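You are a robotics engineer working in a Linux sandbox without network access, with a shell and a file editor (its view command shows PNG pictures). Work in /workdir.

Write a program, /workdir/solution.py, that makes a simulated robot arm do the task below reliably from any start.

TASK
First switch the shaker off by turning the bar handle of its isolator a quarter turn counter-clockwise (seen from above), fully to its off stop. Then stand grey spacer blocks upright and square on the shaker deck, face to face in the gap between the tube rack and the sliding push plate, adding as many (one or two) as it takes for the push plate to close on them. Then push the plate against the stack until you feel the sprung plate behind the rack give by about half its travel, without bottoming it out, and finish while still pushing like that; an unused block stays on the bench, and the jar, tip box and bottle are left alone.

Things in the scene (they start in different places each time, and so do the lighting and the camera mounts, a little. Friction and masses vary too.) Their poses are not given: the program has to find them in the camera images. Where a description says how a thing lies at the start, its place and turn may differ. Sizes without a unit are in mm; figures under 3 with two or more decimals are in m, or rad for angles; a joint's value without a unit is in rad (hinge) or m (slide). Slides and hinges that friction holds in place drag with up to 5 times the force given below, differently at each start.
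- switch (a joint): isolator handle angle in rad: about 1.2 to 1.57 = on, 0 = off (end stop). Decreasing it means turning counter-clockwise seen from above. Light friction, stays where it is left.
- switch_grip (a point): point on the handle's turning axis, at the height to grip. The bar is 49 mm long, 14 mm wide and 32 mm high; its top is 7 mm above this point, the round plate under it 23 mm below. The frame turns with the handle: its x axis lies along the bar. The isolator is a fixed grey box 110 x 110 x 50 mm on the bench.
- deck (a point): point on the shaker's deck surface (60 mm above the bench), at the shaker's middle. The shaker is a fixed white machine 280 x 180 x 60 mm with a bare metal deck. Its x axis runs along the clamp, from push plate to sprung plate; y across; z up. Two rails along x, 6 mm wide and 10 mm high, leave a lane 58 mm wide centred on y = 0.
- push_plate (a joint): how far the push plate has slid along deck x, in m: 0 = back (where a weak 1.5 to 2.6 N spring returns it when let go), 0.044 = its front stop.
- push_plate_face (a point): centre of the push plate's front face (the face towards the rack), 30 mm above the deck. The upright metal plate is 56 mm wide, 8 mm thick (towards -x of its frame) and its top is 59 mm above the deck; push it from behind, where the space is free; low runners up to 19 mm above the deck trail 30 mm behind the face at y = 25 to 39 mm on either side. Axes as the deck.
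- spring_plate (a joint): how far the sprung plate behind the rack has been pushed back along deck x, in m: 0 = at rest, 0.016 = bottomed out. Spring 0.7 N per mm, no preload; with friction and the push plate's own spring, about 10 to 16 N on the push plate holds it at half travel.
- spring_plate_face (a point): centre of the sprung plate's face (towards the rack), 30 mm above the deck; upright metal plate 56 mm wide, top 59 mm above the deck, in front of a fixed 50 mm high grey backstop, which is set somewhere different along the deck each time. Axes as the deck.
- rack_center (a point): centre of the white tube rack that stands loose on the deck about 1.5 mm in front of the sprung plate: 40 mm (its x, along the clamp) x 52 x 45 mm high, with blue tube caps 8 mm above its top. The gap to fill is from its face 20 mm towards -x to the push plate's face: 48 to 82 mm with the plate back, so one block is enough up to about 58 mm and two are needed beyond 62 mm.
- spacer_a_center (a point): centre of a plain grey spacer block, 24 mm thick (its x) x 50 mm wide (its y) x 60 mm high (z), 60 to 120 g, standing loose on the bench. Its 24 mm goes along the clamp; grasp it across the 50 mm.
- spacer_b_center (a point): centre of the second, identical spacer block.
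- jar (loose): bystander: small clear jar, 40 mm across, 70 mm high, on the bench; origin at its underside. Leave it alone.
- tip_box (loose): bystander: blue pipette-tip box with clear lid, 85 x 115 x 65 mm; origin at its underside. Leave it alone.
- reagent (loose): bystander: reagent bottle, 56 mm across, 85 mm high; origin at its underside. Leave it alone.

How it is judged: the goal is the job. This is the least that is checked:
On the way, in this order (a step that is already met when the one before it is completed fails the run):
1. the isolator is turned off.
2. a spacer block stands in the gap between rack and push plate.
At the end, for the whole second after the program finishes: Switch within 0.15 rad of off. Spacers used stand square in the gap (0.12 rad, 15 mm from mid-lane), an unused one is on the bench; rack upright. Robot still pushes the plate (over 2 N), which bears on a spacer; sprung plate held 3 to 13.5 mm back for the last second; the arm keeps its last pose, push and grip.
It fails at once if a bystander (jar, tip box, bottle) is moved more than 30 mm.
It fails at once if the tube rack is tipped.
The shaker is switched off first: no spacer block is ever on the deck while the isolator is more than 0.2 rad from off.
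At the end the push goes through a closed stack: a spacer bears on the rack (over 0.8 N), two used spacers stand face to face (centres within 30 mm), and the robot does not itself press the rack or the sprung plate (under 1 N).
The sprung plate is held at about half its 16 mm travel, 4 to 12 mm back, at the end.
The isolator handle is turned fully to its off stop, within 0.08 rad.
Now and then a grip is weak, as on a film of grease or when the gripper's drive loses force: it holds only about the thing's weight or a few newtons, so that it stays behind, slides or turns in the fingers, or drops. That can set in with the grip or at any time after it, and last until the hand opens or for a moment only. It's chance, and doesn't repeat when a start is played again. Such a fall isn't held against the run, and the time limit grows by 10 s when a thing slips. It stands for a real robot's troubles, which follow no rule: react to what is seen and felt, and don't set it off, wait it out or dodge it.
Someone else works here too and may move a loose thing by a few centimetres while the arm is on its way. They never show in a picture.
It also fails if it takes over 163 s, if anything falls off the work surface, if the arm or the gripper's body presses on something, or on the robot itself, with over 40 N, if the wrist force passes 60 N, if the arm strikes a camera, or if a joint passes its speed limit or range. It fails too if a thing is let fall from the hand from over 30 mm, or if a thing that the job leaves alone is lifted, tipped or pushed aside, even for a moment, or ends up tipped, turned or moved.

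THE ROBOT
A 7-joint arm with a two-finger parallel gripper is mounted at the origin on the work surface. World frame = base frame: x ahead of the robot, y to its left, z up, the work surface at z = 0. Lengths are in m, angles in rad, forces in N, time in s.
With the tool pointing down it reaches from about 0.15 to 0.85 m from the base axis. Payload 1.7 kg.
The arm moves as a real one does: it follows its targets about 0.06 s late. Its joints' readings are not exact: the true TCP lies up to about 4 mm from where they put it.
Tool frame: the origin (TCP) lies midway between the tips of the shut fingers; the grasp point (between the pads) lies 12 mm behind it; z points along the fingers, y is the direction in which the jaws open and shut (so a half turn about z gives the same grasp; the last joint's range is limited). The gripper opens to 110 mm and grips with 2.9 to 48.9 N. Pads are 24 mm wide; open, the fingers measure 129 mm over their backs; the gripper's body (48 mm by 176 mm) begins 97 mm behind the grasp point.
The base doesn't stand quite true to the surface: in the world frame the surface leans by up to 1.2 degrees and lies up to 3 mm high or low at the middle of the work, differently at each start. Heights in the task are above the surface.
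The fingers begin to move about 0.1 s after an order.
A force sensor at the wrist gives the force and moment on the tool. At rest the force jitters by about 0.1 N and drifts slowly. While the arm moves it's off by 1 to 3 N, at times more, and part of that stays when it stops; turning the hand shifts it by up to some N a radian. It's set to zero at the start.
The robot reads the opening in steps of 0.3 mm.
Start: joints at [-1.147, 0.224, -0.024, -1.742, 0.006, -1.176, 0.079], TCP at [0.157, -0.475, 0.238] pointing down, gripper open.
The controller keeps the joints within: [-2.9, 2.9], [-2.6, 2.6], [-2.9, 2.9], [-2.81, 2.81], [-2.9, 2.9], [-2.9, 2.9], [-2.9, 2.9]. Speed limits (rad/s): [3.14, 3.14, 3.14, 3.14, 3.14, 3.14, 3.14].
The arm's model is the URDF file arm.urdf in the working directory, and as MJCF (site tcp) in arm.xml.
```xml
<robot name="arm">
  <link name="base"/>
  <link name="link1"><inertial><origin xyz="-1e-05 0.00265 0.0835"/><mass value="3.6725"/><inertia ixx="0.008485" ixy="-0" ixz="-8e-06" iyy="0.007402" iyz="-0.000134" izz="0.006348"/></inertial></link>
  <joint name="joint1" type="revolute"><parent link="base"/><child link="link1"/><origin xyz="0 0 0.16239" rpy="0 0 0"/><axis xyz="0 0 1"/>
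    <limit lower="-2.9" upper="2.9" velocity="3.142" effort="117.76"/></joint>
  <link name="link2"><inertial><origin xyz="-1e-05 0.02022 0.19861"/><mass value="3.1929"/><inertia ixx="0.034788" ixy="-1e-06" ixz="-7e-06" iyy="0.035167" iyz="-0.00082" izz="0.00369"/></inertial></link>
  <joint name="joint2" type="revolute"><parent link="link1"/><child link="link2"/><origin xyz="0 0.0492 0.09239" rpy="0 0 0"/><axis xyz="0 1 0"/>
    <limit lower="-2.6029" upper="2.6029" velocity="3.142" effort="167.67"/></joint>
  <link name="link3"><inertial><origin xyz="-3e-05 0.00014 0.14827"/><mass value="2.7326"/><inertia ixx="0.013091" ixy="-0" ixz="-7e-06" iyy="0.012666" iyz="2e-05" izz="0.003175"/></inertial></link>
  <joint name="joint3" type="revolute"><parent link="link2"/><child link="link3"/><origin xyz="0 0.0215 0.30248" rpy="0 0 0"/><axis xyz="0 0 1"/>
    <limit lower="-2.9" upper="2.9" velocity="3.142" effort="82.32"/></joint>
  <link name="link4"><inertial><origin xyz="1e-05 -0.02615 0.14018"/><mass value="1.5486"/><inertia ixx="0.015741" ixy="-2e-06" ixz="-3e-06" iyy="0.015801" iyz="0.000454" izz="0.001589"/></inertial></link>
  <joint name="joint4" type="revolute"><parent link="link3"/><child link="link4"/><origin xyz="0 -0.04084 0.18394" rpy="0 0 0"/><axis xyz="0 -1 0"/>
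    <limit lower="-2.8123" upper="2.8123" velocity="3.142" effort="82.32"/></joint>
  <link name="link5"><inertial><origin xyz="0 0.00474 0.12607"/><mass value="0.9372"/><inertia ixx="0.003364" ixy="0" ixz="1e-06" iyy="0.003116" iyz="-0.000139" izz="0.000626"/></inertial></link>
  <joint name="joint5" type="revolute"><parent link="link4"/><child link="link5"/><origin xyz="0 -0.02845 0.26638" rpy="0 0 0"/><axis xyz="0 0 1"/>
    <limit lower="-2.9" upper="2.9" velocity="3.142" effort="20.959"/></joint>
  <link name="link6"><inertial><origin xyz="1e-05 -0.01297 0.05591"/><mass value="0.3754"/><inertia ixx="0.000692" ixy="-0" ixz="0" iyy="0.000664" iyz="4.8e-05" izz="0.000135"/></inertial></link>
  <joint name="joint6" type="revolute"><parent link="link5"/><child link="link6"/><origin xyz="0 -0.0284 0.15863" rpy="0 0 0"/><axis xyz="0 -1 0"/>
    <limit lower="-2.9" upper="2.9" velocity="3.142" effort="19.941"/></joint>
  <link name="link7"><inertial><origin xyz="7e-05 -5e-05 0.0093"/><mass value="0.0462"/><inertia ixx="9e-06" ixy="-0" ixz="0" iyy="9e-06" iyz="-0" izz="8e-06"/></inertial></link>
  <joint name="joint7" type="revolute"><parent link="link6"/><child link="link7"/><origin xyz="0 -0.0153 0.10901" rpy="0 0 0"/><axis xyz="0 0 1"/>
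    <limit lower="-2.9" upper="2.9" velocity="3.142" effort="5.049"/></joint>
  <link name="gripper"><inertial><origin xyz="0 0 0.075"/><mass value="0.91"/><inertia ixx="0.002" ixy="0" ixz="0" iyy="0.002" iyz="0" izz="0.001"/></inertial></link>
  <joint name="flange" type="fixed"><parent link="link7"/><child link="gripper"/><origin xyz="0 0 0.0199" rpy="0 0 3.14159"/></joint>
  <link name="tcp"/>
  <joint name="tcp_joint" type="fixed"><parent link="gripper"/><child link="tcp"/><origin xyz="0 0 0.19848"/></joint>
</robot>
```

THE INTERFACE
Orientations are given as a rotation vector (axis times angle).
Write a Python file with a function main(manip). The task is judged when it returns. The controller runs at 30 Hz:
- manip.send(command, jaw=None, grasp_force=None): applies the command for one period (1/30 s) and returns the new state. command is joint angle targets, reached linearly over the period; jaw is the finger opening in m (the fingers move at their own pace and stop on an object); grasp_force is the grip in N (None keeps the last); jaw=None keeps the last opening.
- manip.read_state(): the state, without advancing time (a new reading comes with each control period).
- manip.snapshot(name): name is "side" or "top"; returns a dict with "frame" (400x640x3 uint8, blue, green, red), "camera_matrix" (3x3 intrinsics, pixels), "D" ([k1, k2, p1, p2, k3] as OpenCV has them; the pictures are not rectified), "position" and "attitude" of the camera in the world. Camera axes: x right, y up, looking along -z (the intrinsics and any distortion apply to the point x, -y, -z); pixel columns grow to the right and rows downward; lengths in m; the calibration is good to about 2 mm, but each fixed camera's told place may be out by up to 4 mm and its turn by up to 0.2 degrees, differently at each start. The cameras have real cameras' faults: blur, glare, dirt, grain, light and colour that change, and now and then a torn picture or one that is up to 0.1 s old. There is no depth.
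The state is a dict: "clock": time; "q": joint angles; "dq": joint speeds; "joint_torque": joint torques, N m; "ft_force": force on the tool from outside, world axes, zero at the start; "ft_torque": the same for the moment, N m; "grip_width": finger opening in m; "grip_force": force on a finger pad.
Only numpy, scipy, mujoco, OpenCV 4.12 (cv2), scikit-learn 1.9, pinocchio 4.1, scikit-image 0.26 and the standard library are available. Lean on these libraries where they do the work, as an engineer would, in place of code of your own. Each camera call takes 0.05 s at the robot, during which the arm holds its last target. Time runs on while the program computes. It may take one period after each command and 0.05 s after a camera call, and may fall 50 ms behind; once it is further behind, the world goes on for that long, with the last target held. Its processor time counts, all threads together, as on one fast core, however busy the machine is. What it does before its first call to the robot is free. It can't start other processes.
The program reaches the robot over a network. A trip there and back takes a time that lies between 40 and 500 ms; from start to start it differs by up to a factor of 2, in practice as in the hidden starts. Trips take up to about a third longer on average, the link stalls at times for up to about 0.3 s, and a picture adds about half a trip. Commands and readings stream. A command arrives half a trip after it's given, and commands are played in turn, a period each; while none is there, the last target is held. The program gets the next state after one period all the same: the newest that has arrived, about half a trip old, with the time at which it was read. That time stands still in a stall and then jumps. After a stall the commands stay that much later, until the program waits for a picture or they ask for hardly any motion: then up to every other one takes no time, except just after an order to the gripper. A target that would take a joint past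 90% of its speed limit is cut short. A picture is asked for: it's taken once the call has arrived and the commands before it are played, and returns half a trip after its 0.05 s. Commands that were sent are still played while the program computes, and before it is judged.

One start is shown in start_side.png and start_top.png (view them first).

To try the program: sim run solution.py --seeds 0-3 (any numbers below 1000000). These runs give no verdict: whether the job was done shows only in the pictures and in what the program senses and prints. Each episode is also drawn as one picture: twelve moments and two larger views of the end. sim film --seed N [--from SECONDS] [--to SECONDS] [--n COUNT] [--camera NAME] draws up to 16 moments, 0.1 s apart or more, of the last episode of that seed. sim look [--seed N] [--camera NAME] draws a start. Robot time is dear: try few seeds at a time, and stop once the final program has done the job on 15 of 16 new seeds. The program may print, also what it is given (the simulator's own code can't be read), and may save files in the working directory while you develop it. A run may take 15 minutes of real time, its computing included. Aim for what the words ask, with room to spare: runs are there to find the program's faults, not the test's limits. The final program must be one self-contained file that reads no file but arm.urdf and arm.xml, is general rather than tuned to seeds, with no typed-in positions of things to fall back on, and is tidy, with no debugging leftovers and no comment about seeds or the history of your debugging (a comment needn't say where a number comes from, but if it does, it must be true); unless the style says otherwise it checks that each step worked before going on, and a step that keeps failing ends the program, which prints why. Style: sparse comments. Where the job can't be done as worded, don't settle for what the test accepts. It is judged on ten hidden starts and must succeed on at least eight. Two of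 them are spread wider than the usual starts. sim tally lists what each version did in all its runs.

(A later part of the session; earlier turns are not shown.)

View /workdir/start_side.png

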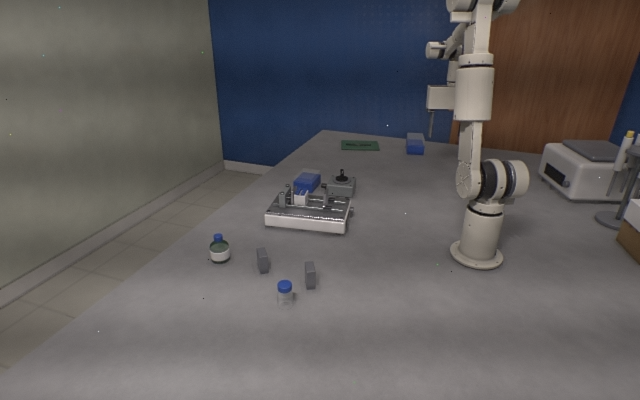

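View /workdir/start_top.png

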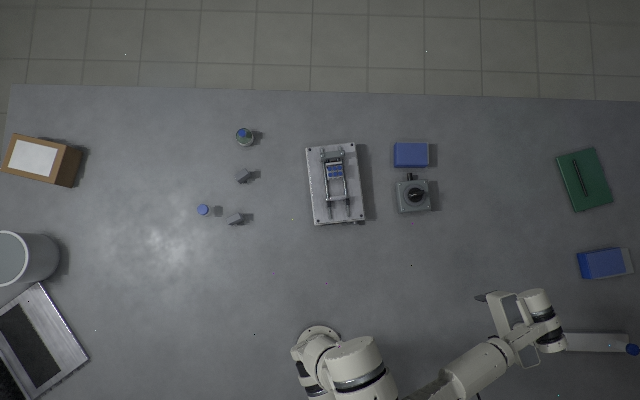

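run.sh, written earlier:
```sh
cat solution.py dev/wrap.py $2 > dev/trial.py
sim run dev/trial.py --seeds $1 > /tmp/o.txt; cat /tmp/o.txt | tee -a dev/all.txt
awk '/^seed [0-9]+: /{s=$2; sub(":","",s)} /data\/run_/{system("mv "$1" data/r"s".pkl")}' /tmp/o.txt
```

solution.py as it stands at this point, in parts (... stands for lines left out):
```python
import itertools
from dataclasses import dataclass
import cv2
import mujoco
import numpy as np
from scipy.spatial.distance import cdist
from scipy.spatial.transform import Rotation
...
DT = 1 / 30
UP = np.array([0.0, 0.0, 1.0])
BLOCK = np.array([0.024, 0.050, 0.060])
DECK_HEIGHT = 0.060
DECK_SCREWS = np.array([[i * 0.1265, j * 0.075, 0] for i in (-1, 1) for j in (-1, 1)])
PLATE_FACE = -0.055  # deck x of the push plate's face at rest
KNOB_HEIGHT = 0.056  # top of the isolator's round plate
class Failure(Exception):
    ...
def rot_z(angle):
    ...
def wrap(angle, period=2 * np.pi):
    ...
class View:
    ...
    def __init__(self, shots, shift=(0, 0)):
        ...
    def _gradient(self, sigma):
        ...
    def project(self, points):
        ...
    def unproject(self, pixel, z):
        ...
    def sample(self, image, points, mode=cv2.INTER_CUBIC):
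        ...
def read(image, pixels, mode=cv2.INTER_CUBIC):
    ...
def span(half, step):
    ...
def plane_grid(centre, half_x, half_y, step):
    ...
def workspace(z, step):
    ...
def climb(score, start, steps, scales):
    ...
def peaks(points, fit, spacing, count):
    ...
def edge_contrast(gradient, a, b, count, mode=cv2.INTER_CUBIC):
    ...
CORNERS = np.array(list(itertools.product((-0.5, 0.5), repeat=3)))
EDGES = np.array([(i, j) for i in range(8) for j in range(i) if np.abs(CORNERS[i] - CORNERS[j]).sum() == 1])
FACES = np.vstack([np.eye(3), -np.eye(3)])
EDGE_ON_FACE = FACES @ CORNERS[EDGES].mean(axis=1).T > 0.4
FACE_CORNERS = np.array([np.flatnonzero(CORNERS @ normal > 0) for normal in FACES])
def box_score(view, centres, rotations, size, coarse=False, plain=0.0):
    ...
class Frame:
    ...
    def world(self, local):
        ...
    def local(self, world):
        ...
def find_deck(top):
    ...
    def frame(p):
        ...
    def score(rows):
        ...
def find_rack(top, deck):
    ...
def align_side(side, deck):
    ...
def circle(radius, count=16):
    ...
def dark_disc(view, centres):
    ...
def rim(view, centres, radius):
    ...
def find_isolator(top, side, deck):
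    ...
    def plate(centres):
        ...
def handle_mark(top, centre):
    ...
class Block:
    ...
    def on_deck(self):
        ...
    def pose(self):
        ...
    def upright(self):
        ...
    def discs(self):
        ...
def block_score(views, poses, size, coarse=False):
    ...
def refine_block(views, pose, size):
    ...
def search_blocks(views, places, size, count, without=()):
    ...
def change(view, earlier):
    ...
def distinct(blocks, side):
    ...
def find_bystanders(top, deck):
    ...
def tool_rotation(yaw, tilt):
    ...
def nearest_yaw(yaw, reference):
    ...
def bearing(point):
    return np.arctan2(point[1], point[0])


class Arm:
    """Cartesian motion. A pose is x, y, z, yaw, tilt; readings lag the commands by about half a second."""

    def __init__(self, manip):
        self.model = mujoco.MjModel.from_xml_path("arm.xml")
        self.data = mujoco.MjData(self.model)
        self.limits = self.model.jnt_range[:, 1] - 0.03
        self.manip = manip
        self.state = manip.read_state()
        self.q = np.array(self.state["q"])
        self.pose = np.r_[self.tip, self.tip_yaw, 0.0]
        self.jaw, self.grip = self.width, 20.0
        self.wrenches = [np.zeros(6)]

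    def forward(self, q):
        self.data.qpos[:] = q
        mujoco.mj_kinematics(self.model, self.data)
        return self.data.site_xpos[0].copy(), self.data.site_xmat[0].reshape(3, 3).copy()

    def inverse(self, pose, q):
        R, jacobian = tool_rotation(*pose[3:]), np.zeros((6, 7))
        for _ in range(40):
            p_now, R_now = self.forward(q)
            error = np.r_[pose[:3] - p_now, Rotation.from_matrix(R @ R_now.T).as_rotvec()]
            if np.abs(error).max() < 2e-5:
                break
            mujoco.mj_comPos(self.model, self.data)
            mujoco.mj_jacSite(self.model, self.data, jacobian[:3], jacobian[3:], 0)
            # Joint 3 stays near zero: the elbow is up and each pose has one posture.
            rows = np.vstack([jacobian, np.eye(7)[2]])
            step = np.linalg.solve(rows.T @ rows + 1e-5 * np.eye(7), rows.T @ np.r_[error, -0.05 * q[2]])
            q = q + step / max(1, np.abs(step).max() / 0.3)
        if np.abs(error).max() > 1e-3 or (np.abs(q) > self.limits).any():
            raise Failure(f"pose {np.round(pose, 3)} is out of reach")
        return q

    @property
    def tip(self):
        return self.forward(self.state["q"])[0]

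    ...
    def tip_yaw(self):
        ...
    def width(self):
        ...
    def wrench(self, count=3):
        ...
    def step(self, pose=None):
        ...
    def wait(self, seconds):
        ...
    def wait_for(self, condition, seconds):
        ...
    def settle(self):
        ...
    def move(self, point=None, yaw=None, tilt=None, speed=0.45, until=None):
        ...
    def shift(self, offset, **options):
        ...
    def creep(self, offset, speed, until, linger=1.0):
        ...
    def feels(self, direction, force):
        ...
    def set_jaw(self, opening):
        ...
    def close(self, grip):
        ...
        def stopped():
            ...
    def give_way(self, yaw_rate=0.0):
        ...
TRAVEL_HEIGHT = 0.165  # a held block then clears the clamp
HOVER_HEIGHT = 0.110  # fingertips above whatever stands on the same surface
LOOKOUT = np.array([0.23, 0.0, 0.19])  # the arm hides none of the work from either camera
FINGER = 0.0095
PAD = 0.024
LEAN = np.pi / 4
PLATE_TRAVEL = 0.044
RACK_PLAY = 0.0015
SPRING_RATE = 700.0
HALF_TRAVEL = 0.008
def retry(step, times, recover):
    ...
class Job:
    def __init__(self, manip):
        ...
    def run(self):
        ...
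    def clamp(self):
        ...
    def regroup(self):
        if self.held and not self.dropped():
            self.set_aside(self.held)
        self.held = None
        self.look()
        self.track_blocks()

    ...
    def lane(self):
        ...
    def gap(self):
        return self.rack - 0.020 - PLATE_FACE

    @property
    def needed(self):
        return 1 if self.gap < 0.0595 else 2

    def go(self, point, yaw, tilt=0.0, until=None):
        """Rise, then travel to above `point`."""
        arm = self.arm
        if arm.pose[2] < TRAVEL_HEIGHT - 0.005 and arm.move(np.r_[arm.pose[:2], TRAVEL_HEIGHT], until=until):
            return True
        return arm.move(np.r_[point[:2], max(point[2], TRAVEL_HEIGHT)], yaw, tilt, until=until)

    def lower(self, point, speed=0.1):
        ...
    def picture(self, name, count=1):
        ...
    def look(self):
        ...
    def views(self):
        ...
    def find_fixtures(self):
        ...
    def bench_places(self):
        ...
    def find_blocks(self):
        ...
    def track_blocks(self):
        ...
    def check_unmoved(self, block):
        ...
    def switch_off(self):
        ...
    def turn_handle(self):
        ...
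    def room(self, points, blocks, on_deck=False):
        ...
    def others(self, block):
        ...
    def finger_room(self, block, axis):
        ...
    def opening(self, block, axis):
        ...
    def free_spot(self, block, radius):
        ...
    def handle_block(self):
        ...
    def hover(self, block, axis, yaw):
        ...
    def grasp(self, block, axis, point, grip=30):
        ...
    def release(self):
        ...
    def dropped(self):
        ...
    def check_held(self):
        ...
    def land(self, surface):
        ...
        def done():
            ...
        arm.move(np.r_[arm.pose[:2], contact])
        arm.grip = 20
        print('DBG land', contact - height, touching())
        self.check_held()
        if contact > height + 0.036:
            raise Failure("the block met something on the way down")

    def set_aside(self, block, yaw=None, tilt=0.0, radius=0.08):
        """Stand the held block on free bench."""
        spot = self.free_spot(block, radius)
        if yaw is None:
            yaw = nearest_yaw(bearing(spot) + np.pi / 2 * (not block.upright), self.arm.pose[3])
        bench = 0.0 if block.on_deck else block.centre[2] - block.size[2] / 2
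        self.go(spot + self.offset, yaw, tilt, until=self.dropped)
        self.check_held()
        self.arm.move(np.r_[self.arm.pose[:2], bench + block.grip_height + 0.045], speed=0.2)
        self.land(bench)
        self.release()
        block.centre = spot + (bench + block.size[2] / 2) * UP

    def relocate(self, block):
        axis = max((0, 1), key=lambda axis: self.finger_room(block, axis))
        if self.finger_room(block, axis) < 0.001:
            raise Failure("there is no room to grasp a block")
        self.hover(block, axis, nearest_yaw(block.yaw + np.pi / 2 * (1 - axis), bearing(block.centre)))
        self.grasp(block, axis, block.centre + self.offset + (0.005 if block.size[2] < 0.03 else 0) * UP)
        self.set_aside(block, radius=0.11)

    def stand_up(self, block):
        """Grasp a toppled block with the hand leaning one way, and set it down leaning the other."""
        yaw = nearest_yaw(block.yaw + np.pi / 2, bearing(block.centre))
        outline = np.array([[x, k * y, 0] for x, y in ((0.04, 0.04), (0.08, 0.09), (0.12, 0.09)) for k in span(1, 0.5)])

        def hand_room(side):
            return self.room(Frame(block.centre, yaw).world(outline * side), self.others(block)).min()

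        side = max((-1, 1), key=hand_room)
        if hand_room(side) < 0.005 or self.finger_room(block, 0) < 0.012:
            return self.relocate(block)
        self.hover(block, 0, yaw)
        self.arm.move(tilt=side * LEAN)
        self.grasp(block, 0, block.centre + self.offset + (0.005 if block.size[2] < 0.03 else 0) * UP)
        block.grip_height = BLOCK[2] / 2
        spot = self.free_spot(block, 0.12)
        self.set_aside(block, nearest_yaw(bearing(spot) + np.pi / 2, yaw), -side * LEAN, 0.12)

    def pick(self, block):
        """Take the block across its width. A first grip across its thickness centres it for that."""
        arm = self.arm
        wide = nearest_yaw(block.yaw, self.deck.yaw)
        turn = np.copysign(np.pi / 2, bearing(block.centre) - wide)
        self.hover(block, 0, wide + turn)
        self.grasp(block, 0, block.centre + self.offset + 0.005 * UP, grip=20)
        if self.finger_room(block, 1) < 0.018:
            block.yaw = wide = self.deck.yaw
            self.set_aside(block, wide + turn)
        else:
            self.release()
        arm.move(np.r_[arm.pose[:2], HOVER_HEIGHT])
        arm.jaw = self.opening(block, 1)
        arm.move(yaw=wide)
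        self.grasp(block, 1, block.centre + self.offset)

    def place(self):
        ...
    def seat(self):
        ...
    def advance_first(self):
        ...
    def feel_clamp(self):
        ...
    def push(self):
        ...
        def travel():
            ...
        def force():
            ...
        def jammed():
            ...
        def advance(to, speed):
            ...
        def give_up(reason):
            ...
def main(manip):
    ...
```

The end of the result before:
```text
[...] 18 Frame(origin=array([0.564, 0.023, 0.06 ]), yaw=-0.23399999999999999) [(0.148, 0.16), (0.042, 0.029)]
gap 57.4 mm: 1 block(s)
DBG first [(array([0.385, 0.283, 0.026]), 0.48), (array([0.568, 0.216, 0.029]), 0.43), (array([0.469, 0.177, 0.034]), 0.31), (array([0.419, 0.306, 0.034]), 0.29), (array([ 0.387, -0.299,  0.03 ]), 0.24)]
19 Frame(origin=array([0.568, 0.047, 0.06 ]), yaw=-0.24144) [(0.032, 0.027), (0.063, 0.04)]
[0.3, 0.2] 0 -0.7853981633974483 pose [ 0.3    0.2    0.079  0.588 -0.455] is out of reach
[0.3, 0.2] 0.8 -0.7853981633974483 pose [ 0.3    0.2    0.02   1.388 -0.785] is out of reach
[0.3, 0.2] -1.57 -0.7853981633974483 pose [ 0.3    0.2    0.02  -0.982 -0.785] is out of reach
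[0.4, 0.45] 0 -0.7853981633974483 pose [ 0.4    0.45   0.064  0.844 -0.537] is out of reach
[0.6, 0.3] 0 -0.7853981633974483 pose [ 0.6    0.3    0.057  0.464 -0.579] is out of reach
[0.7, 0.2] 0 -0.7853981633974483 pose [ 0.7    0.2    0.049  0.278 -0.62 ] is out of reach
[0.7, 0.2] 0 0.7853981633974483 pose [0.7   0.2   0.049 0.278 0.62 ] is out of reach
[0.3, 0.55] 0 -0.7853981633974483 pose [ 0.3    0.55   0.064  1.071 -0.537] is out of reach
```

```bash
cd /workdir; python - <<'E'
s=open('solution.py').read()
def rep(a,b):
    global s
    assert a in s,a
    s=s.replace(a,b)
rep('''    @property
    def tip(self):''','''    def can_lean(self, point, yaw, tilt):
        """Whether the hand can lean by `tilt` above `point` and go down to it without the wrist flipping."""
        over, q = np.r_[point[:2], 0.16, yaw, 0], self.q
        try:
            for pose in np.linspace(self.pose, over, 6):
                q = self.inverse(pose, q)
            for pose in np.linspace(over, np.r_[point, yaw, tilt], 6):
                q = self.inverse(pose, q)
        except Failure:
            return False
        return abs(q[5]) > 0.3 and np.abs(q).max() < 2.7

    @property
    def tip(self):''')
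rep('''    def set_aside(self, block, yaw=None, tilt=0.0, radius=0.08):
        """Stand the held block on free bench."""
        spot = self.free_spot(block, radius)
        if yaw is None:
            yaw = nearest_yaw(bearing(spot) + np.pi / 2 * (not block.upright), self.arm.pose[3])
        bench''','''    def set_aside(self, spot, yaw=None, tilt=None):
        """Stand the held block on the bench at `spot`."""
        block = self.held
        bench''')
rep("self.set_aside(self.held)","self.set_aside(self.free_spot(self.held, 0.08))")
rep("self.set_aside(block, wide + turn)","self.set_aside(self.free_spot(block, 0.08), wide + turn)")
rep('''        self.set_aside(block, radius=0.11)
''','''        spot = self.free_spot(block, 0.12)
        self.set_aside(spot, nearest_yaw(bearing(spot) + np.pi / 2 * (1 - axis), self.arm.pose[3]))
''')
a=s.index("    def stand_up"); b=s.index("    def pick")
s=s[:a]+'''    def stand_up(self, block):
        """Grasp a toppled block with the hand leaning one way, and set it down leaning the other."""
        arm, spot = self.arm, self.free_spot(block, 0.12)
        hand = np.array([[x, k * y, 0] for x, y in ((0.04, 0.04), (0.08, 0.09), (0.12, 0.09)) for k in span(1, 0.5)])
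        nearest = nearest_yaw(block.yaw + np.pi / 2, bearing(block.centre))
        yaws = nearest, nearest - np.copysign(np.pi, nearest - bearing(block.centre))
        for yaw, side, turn in itertools.product(yaws, (-1, 1), (-np.pi / 2, np.pi / 2)):
            room = self.room(Frame(block.centre, yaw).world(hand * side), self.others(block)).min()
            if (room > 0.005 and self.finger_room(block, 0) > 0.012 and arm.can_lean(block.centre, yaw, side * LEAN)
                    and arm.can_lean(spot, bearing(spot) + turn, -side * LEAN)):
                break
        else:
            return self.relocate(block)
        self.hover(block, 0, yaw)
        arm.move(tilt=side * LEAN)
        self.grasp(block, 0, block.centre + self.offset + (0.005 if block.size[2] < 0.03 else 0) * UP)
        block.grip_height = BLOCK[2] / 2
        self.go(arm.pose[:3], yaw, until=self.dropped)
        self.check_held()
        self.set_aside(spot, bearing(spot) + turn, -side * LEAN)

'''+s[b:]
rep('''        self.go(spot + self.offset, yaw, tilt, until=self.dropped)
        self.check_held()
        self.arm.move(np.r_[self.arm.pose[:2], bench + block.grip_height + 0.045], speed=0.2)
''','''        if not self.go(spot + self.offset, yaw, None, until=self.dropped):
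            self.arm.move(np.r_[self.arm.pose[:2], bench + block.grip_height + 0.07], tilt=tilt, until=self.dropped)
''')
rep('''        arm = self.arm
        if arm.pose[2] < TRAVEL_HEIGHT - 0.005 and arm.move(np.r_[arm.pose[:2], TRAVEL_HEIGHT], until=until):
            return True
        return arm.move(np.r_[point[:2], max(point[2], TRAVEL_HEIGHT)], yaw, tilt, until=until)''','''        arm = self.arm
        if arm.pose[2] < TRAVEL_HEIGHT - 0.005 and arm.move(np.r_[arm.pose[:2], TRAVEL_HEIGHT], until=until):
            return True
        if arm.pose[4] and arm.move(tilt=0.0, until=until):
            return True
        return arm.move(np.r_[point[:2], max(point[2], TRAVEL_HEIGHT)], yaw, until=until)''')
rep("def go(self, point, yaw, tilt=0.0, until=None):","def go(self, point, yaw, until=None):")
rep('"""Rise, then travel to above `point`."""','"""Rise, then travel upright to above `point`."""')
rep("self.go(spot + self.offset, yaw, None, until=self.dropped)","self.go(spot + self.offset, yaw, until=self.dropped)")
rep('''        self.go(arm.pose[:3], yaw, until=self.dropped)
        self.check_held()
''','')
rep("if arm.pose[4] and arm.move","if abs(arm.pose[4]) > 0.01 and arm.move")
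open('solution.py','w').write(s)
E
time bash dev/run.sh 0,3,12,6
```

```text
seed 0: ran (85.18 s, 3.1 s of it while the program computed)
  peaks (forces smoothed over 0.04 s; joint_speed as a share of its limit): {'wrist_N': 17.7, 'joint_speed': 0.64}
  printed:
    0.0 gap 75.8 mm: 2 block(s)
    10.2 DBG drag 0.07498031062066556 0.4875957496929063 -0.028182641449915558 0.013936
    11.0 DBG offset [-0.0037 -0.0003  0.    ]
    12.9 isolator at its stop, seen 0.00 rad from off
    12.9 DBG first [(array([0.4142, 0.1764, 0.032 ]), 0.46), (array([0.4685, 0.3885, 0.0342]), 0.37), (array([0.4629, 0.1879, 0.0353]), 0.27), (array([0.4791, 0.3583, 0.0357]), 0.23), (array([0.3853, 0.1459, 0.036 ]), 0.22)]
    22.9 DBG offset [-0.0045 -0.0021  0.    ] 0.056012
    24.9 DBG still 0.0020000000000000018 0.50250596 0.46514103 [0.16617149] 0.0028911452
    41.5 DBG land 3.2139741600045735e-05 True
    44.9 DBG track [(array([0.4679, 0.388 , 0.0346]), 0.06, 0.38), (array([ 0.6318, -0.1405,  0.0278]), 0.05, 0.19), (array([ 0.5938, -0.0196,  0.0699]), 0.024, 0.15), (array([ 0.6217, -0.0613,  0.0729]), 0.024, 0.12)]
    49.6 DBG still 0.002549509756796395 0.4614954 0.281321 [0.20254245, 0.19471882] 0.02153907
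    66.8 DBG land -0.00023280252292603998 True
    68.9 DBG track [(array([ 0.6391, -0.1435,  0.0216]), 0.06, 0.27), (array([ 0.6178, -0.1073,  0.0864]), 0.05, 0.2), (array([ 0.6158, -0.1387,  0.0228]), 0.05, 0.18), (array([ 0.5863, -0.119 ,  0.0323]), 0.05, 0.17)]
    81.1 DBG closed 0.029300000000000007 0.028065852433133177 0.0055981733444558975 2.070941949865241
    83.5 DBG [(-12.2, -0.3), (-12.2, -0.5), (-11.2, -0.1), (-7.6, -0.4), (-4.2, -0.7), (-1.0, -0.3), (1.7, 1.3), (5.2, 1.6), (8.4, 1.9), (11.6, 2.3), (14.8, 2.2), (18.1, 1.9), (21.3, 2.2), (23.5, 2.0), (23.5, 2.0), (23.5, 2.0), (23.7, 2.1), (23.9, 2.1), (25.8, 2.2), (27.1, 2.2), (28.3, 2.4), (29.6, 3.0), (30.8, 3.6), (32.1, 4.7), (33.1, 5.5), (33.7, 6.0), (33.7, 6.0), (34.5, 6.5), (35.6, 7.4), (36.1, 7.7), (36.1, 7.7), (36.1, 7.6), (36.4, 7.9), (36.6, 8.0)]
    83.5 holding 8.0 N: the sprung plate is back 7.9 mm by travel, 8.5 mm by force
    data/run_1799218886_13600.pkl
seed 3: ran (71.41 s, 2.16 s of it while the program computed)
  peaks (forces smoothed over 0.04 s; joint_speed as a share of its limit): {'wrist_N': 20.62, 'joint_speed': 0.63}; upsets: ['spacer_a was moved 25 mm at 26.3 s']
  printed:
    0.0 gap 49.8 mm: 1 block(s)
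    10.3 DBG drag 0.20589639510073032 0.4742123938716031 -0.013923796851735837 0.014204000000000001
    11.2 DBG offset [-0.002   0.0025  0.    ]
    13.6 isolator at its stop, seen 0.12 rad from off
    13.6 DBG first [(array([0.3613, 0.3536, 0.0277]), 0.51), (array([0.4147, 0.4759, 0.0289]), 0.49), (array([ 0.6125, -0.1312,  0.0227]), 0.28), (array([ 0.3766, -0.0139,  0.026 ]), 0.22), (array([0.3232, 0.31  , 0.0331]), 0.2), (array([ 0.3936, -0.0014,  0.0305]), 0.17)]
    24.6 DBG offset [-0.0023  0.0024  0.    ] 0.056012
    27.1 DBG still 0.004301162633521317 0.560587 0.19700971 [0.4374117, 0.44120598] 0.013092753
    27.1 Trying again: something has been moved
    29.7 DBG track [(array([0.4147, 0.4762, 0.0277]), 0.06, 0.49), (array([0.3494, 0.375 , 0.0274]), 0.06, 0.42), (array([0.3112, 0.3308, 0.0339]), 0.06, 0.21), (array([0.3875, 0.4061, 0.0104]), 0.024, 0.19)]
    34.6 DBG still 0.001581138830084191 0.54432464 0.56247437 [0.2969582] 0.023393907
    52.8 DBG land -0.0038047288571722016 True
    54.8 DBG track [(array([0.3487, 0.375 , 0.0276]), 0.06, 0.43), (array([ 0.5196, -0.0109,  0.093 ]), 0.06, 0.25), (array([0.3112, 0.3308, 0.0335]), 0.06, 0.21), (array([0.3694, 0.3247, 0.0133]), 0.024, 0.18)]
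    67.1 DBG closed 0.027299999999999998 0.02743371512883747 0.004456340711707734 2.5193308828185557
    69.6 DBG [(-12.1, -0.1), (-12.1, -0.0), (-12.1, 0.0), (-8.8, 0.0), (-6.0, 0.1), (-2.7, -0.1), (-0.0, 1.3), (3.4, 2.2), (7.0, 2.1), (10.1, 2.9), (13.3, 2.6), (16.7, 2.8), (19.7, 2.5), (21.5, 2.4), (21.5, 2.5), (21.5, 2.5), (21.9, 2.8), (23.5, 3.1), (25.0, 3.0), (26.1, 2.6), (27.5, 3.0), (28.8, 3.6), (29.9, 4.0), (31.2, 5.2), (31.9, 5.6), (31.9, 5.6), (31.9, 5.5), (32.8, 6.5), (33.9, 7.4), (34.6, 7.7), (34.6, 7.7), (34.6, 7.7), (34.8, 7.9), (35.2, 8.1)]
    69.6 holding 8.1 N: the sprung plate is back 7.8 mm by travel, 7.9 mm by force
    data/run_1799218871_13602.pkl
seed 12: ran (61.42 s, 2.33 s of it while the program computed)
  peaks (forces smoothed over 0.04 s; joint_speed as a share of its limit): {'wrist_N': 58.66, 'joint_speed': 0.63}
  printed:
    0.0 gap 59.4 mm: 1 block(s)
    9.7 DBG drag 0.12240859373965889 0.4767331777326809 -0.04282709679722618 0.013936
    10.5 DBG offset [-0.0001 -0.0033  0.    ]
    12.7 isolator at its stop, seen -0.17 rad from off
    12.7 DBG first [(array([0.4883, 0.4103, 0.023 ]), 0.53), (array([0.523 , 0.2812, 0.0248]), 0.51), (array([ 0.3568, -0.3709,  0.0314]), 0.36), (array([ 0.317, -0.395,  0.034]), 0.33), (array([0.507 , 0.32  , 0.0366]), 0.28)]
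    23.1 DBG offset [-0.0025 -0.0024  0.    ] 0.056012
    25.3 DBG still 0.0007071067811865482 0.59121156 0.60128015 [0.20254064] 0.014948655
    42.7 DBG land -0.0036900287033992396 True
    44.9 DBG track [(array([0.5247, 0.281 , 0.0248]), 0.06, 0.48), (array([0.5103, 0.331 , 0.0081]), 0.024, 0.15), (array([0.4451, 0.0536, 0.0702]), 0.024, 0.12), (array([0.5303, 0.3547, 0.0289]), 0.05, 0.11)]
    57.6 DBG closed 0.036899999999999995 0.03635096002390384 0.0050848423466207885 3.121004497873405
    59.7 DBG [(-12.2, 0.1), (-12.1, 0.3), (-11.5, 0.3), (-7.7, 0.5), (-4.4, 0.5), (-1.3, 0.5), (1.4, 2.4), (5.1, 2.4), (8.4, 2.5), (11.6, 2.4), (14.7, 2.4), (17.9, 3.2), (21.1, 3.2), (24.5, 3.0), (27.6, 3.3), (30.8, 3.3), (31.1, 3.1), (31.1, 3.1), (31.1, 2.7), (32.3, 3.1), (33.8, 3.3), (35.2, 3.3), (36.5, 3.3), (37.8, 3.8), (39.0, 4.9), (40.3, 5.9), (41.4, 6.6), (41.4, 6.7), (41.4, 6.7), (41.7, 7.0), (42.8, 7.9), (42.9, 7.9), (42.9, 7.9), (42.9, 7.8), (43.2, 8.1)]
    59.7 holding 8.0 N: the sprung plate is back 6.6 mm by travel, 7.0 mm by force
    data/run_1799218865_13606.pkl
seed 6: ran (102.82 s, 3.52 s of it while the program computed)
  peaks (forces smoothed over 0.04 s; joint_speed as a share of its limit): {'wrist_N': 19.96, 'joint_speed': 0.63}
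  printed:
    0.0 gap 82.2 mm: 2 block(s)
    10.3 DBG drag 0.1959556455016588 0.6112051980212646 -0.005437894102765295 0.013936
    11.1 DBG offset [-0.0002  0.0029  0.    ]
    13.2 isolator at its stop, seen 0.06 rad from off
    13.2 DBG first [(array([0.5354, 0.167 , 0.0263]), 0.46), (array([0.51  , 0.4459, 0.03  ]), 0.4), (array([0.5829, 0.1593, 0.0289]), 0.25), (array([0.5832, 0.185 , 0.0334]), 0.25), (array([ 0.5304, -0.414 ,  0.0263]), 0.23), (array([ 0.6007, -0.1207,  0.0304]), 0.23)]
    23.8 DBG offset [0.0014 0.0012 0.    ] 0.056012
    25.7 DBG still 0.0020000000000000018 0.5283005 0.4179004 [0.17408265, 0.20276725] 0.005187275
    33.8 Trying again: the block slipped from the fingers
    35.0 DBG track [(array([0.5369, 0.166 , 0.0269]), 0.06, 0.44), (array([0.51  , 0.4459, 0.03  ]), 0.06, 0.42), (array([0.5862, 0.1833, 0.0294]), 0.06, 0.14), (array([0.5859, 0.1577, 0.0275]), 0.06, 0.13)]
    39.1 DBG still 0.0007071067811865874 0.4994959 0.43651187 [0.1623163] 0.010163863
    56.5 DBG land -0.0016440307719783886 True
    60.1 DBG track [(array([0.51  , 0.4456, 0.0294]), 0.06, 0.41), (array([ 0.5918, -0.0824,  0.0841]), 0.05, 0.18), (array([ 0.5768, -0.0235,  0.0731]), 0.024, 0.16), (array([0.5353, 0.1721, 0.0188]), 0.06, 0.14)]
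    65.6 DBG still 0.0018027756377319963 0.54503745 0.47198918 [0.16769361] 0.00948416
    83.4 DBG land -0.0038268889992098543 True
    85.5 DBG track [(array([ 0.6036, -0.122 ,  0.0286]), 0.06, 0.19), (array([0.5351, 0.1715, 0.033 ]), 0.06, 0.15), (array([ 0.5704, -0.0846,  0.092 ]), 0.06, 0.14), (array([ 0.5899, -0.0811,  0.0702]), 0.024, 0.12)]
    98.6 DBG closed 0.035699999999999996 0.034166463231562194 0.005529039595020815 3.021809650967073
    101.0 DBG [(-12.2, 0.3), (-12.2, 0.1), (-12.1, 0.2), (-9.4, 0.4), (-6.1, 0.2), (-2.9, 0.2), (-0.2, 0.9), (2.9, 1.8), (6.3, 2.3), (9.5, 2.3), (12.8, 2.7), (15.9, 2.9), (19.3, 2.6), (22.6, 2.8), (25.7, 2.9), (28.9, 2.9), (29.9, 3.1), (29.9, 3.0), (29.9, 2.9), (31.4, 3.0), (32.9, 3.5), (34.2, 3.4), (35.5, 3.6), (36.6, 4.6), (37.7, 5.4), (38.3, 5.8), (39.6, 6.9), (39.7, 6.9), (39.7, 6.9), (40.0, 7.1), (41.1, 7.7), (42.1, 8.8), (42.3, 8.7), (42.3, 8.8), (42.3, 8.6), (42.3, 8.8)]
    101.0 holding 9.2 N: the sprung plate is back 7.8 mm by travel, 8.9 mm by force
    data/run_1799218906_13605.pkl
seed 0 drawn, picture: /workdir/pics/film_27_0.png
seed 3 drawn, picture: /workdir/pics/film_27_3.png
seed 6 drawn, picture: /workdir/pics/film_27_6.png
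seed 12 drawn, picture: /workdir/pics/film_27_12.png
4 run

real	1m29.278s
user	0m0.064s
sys	0m0.027s
```

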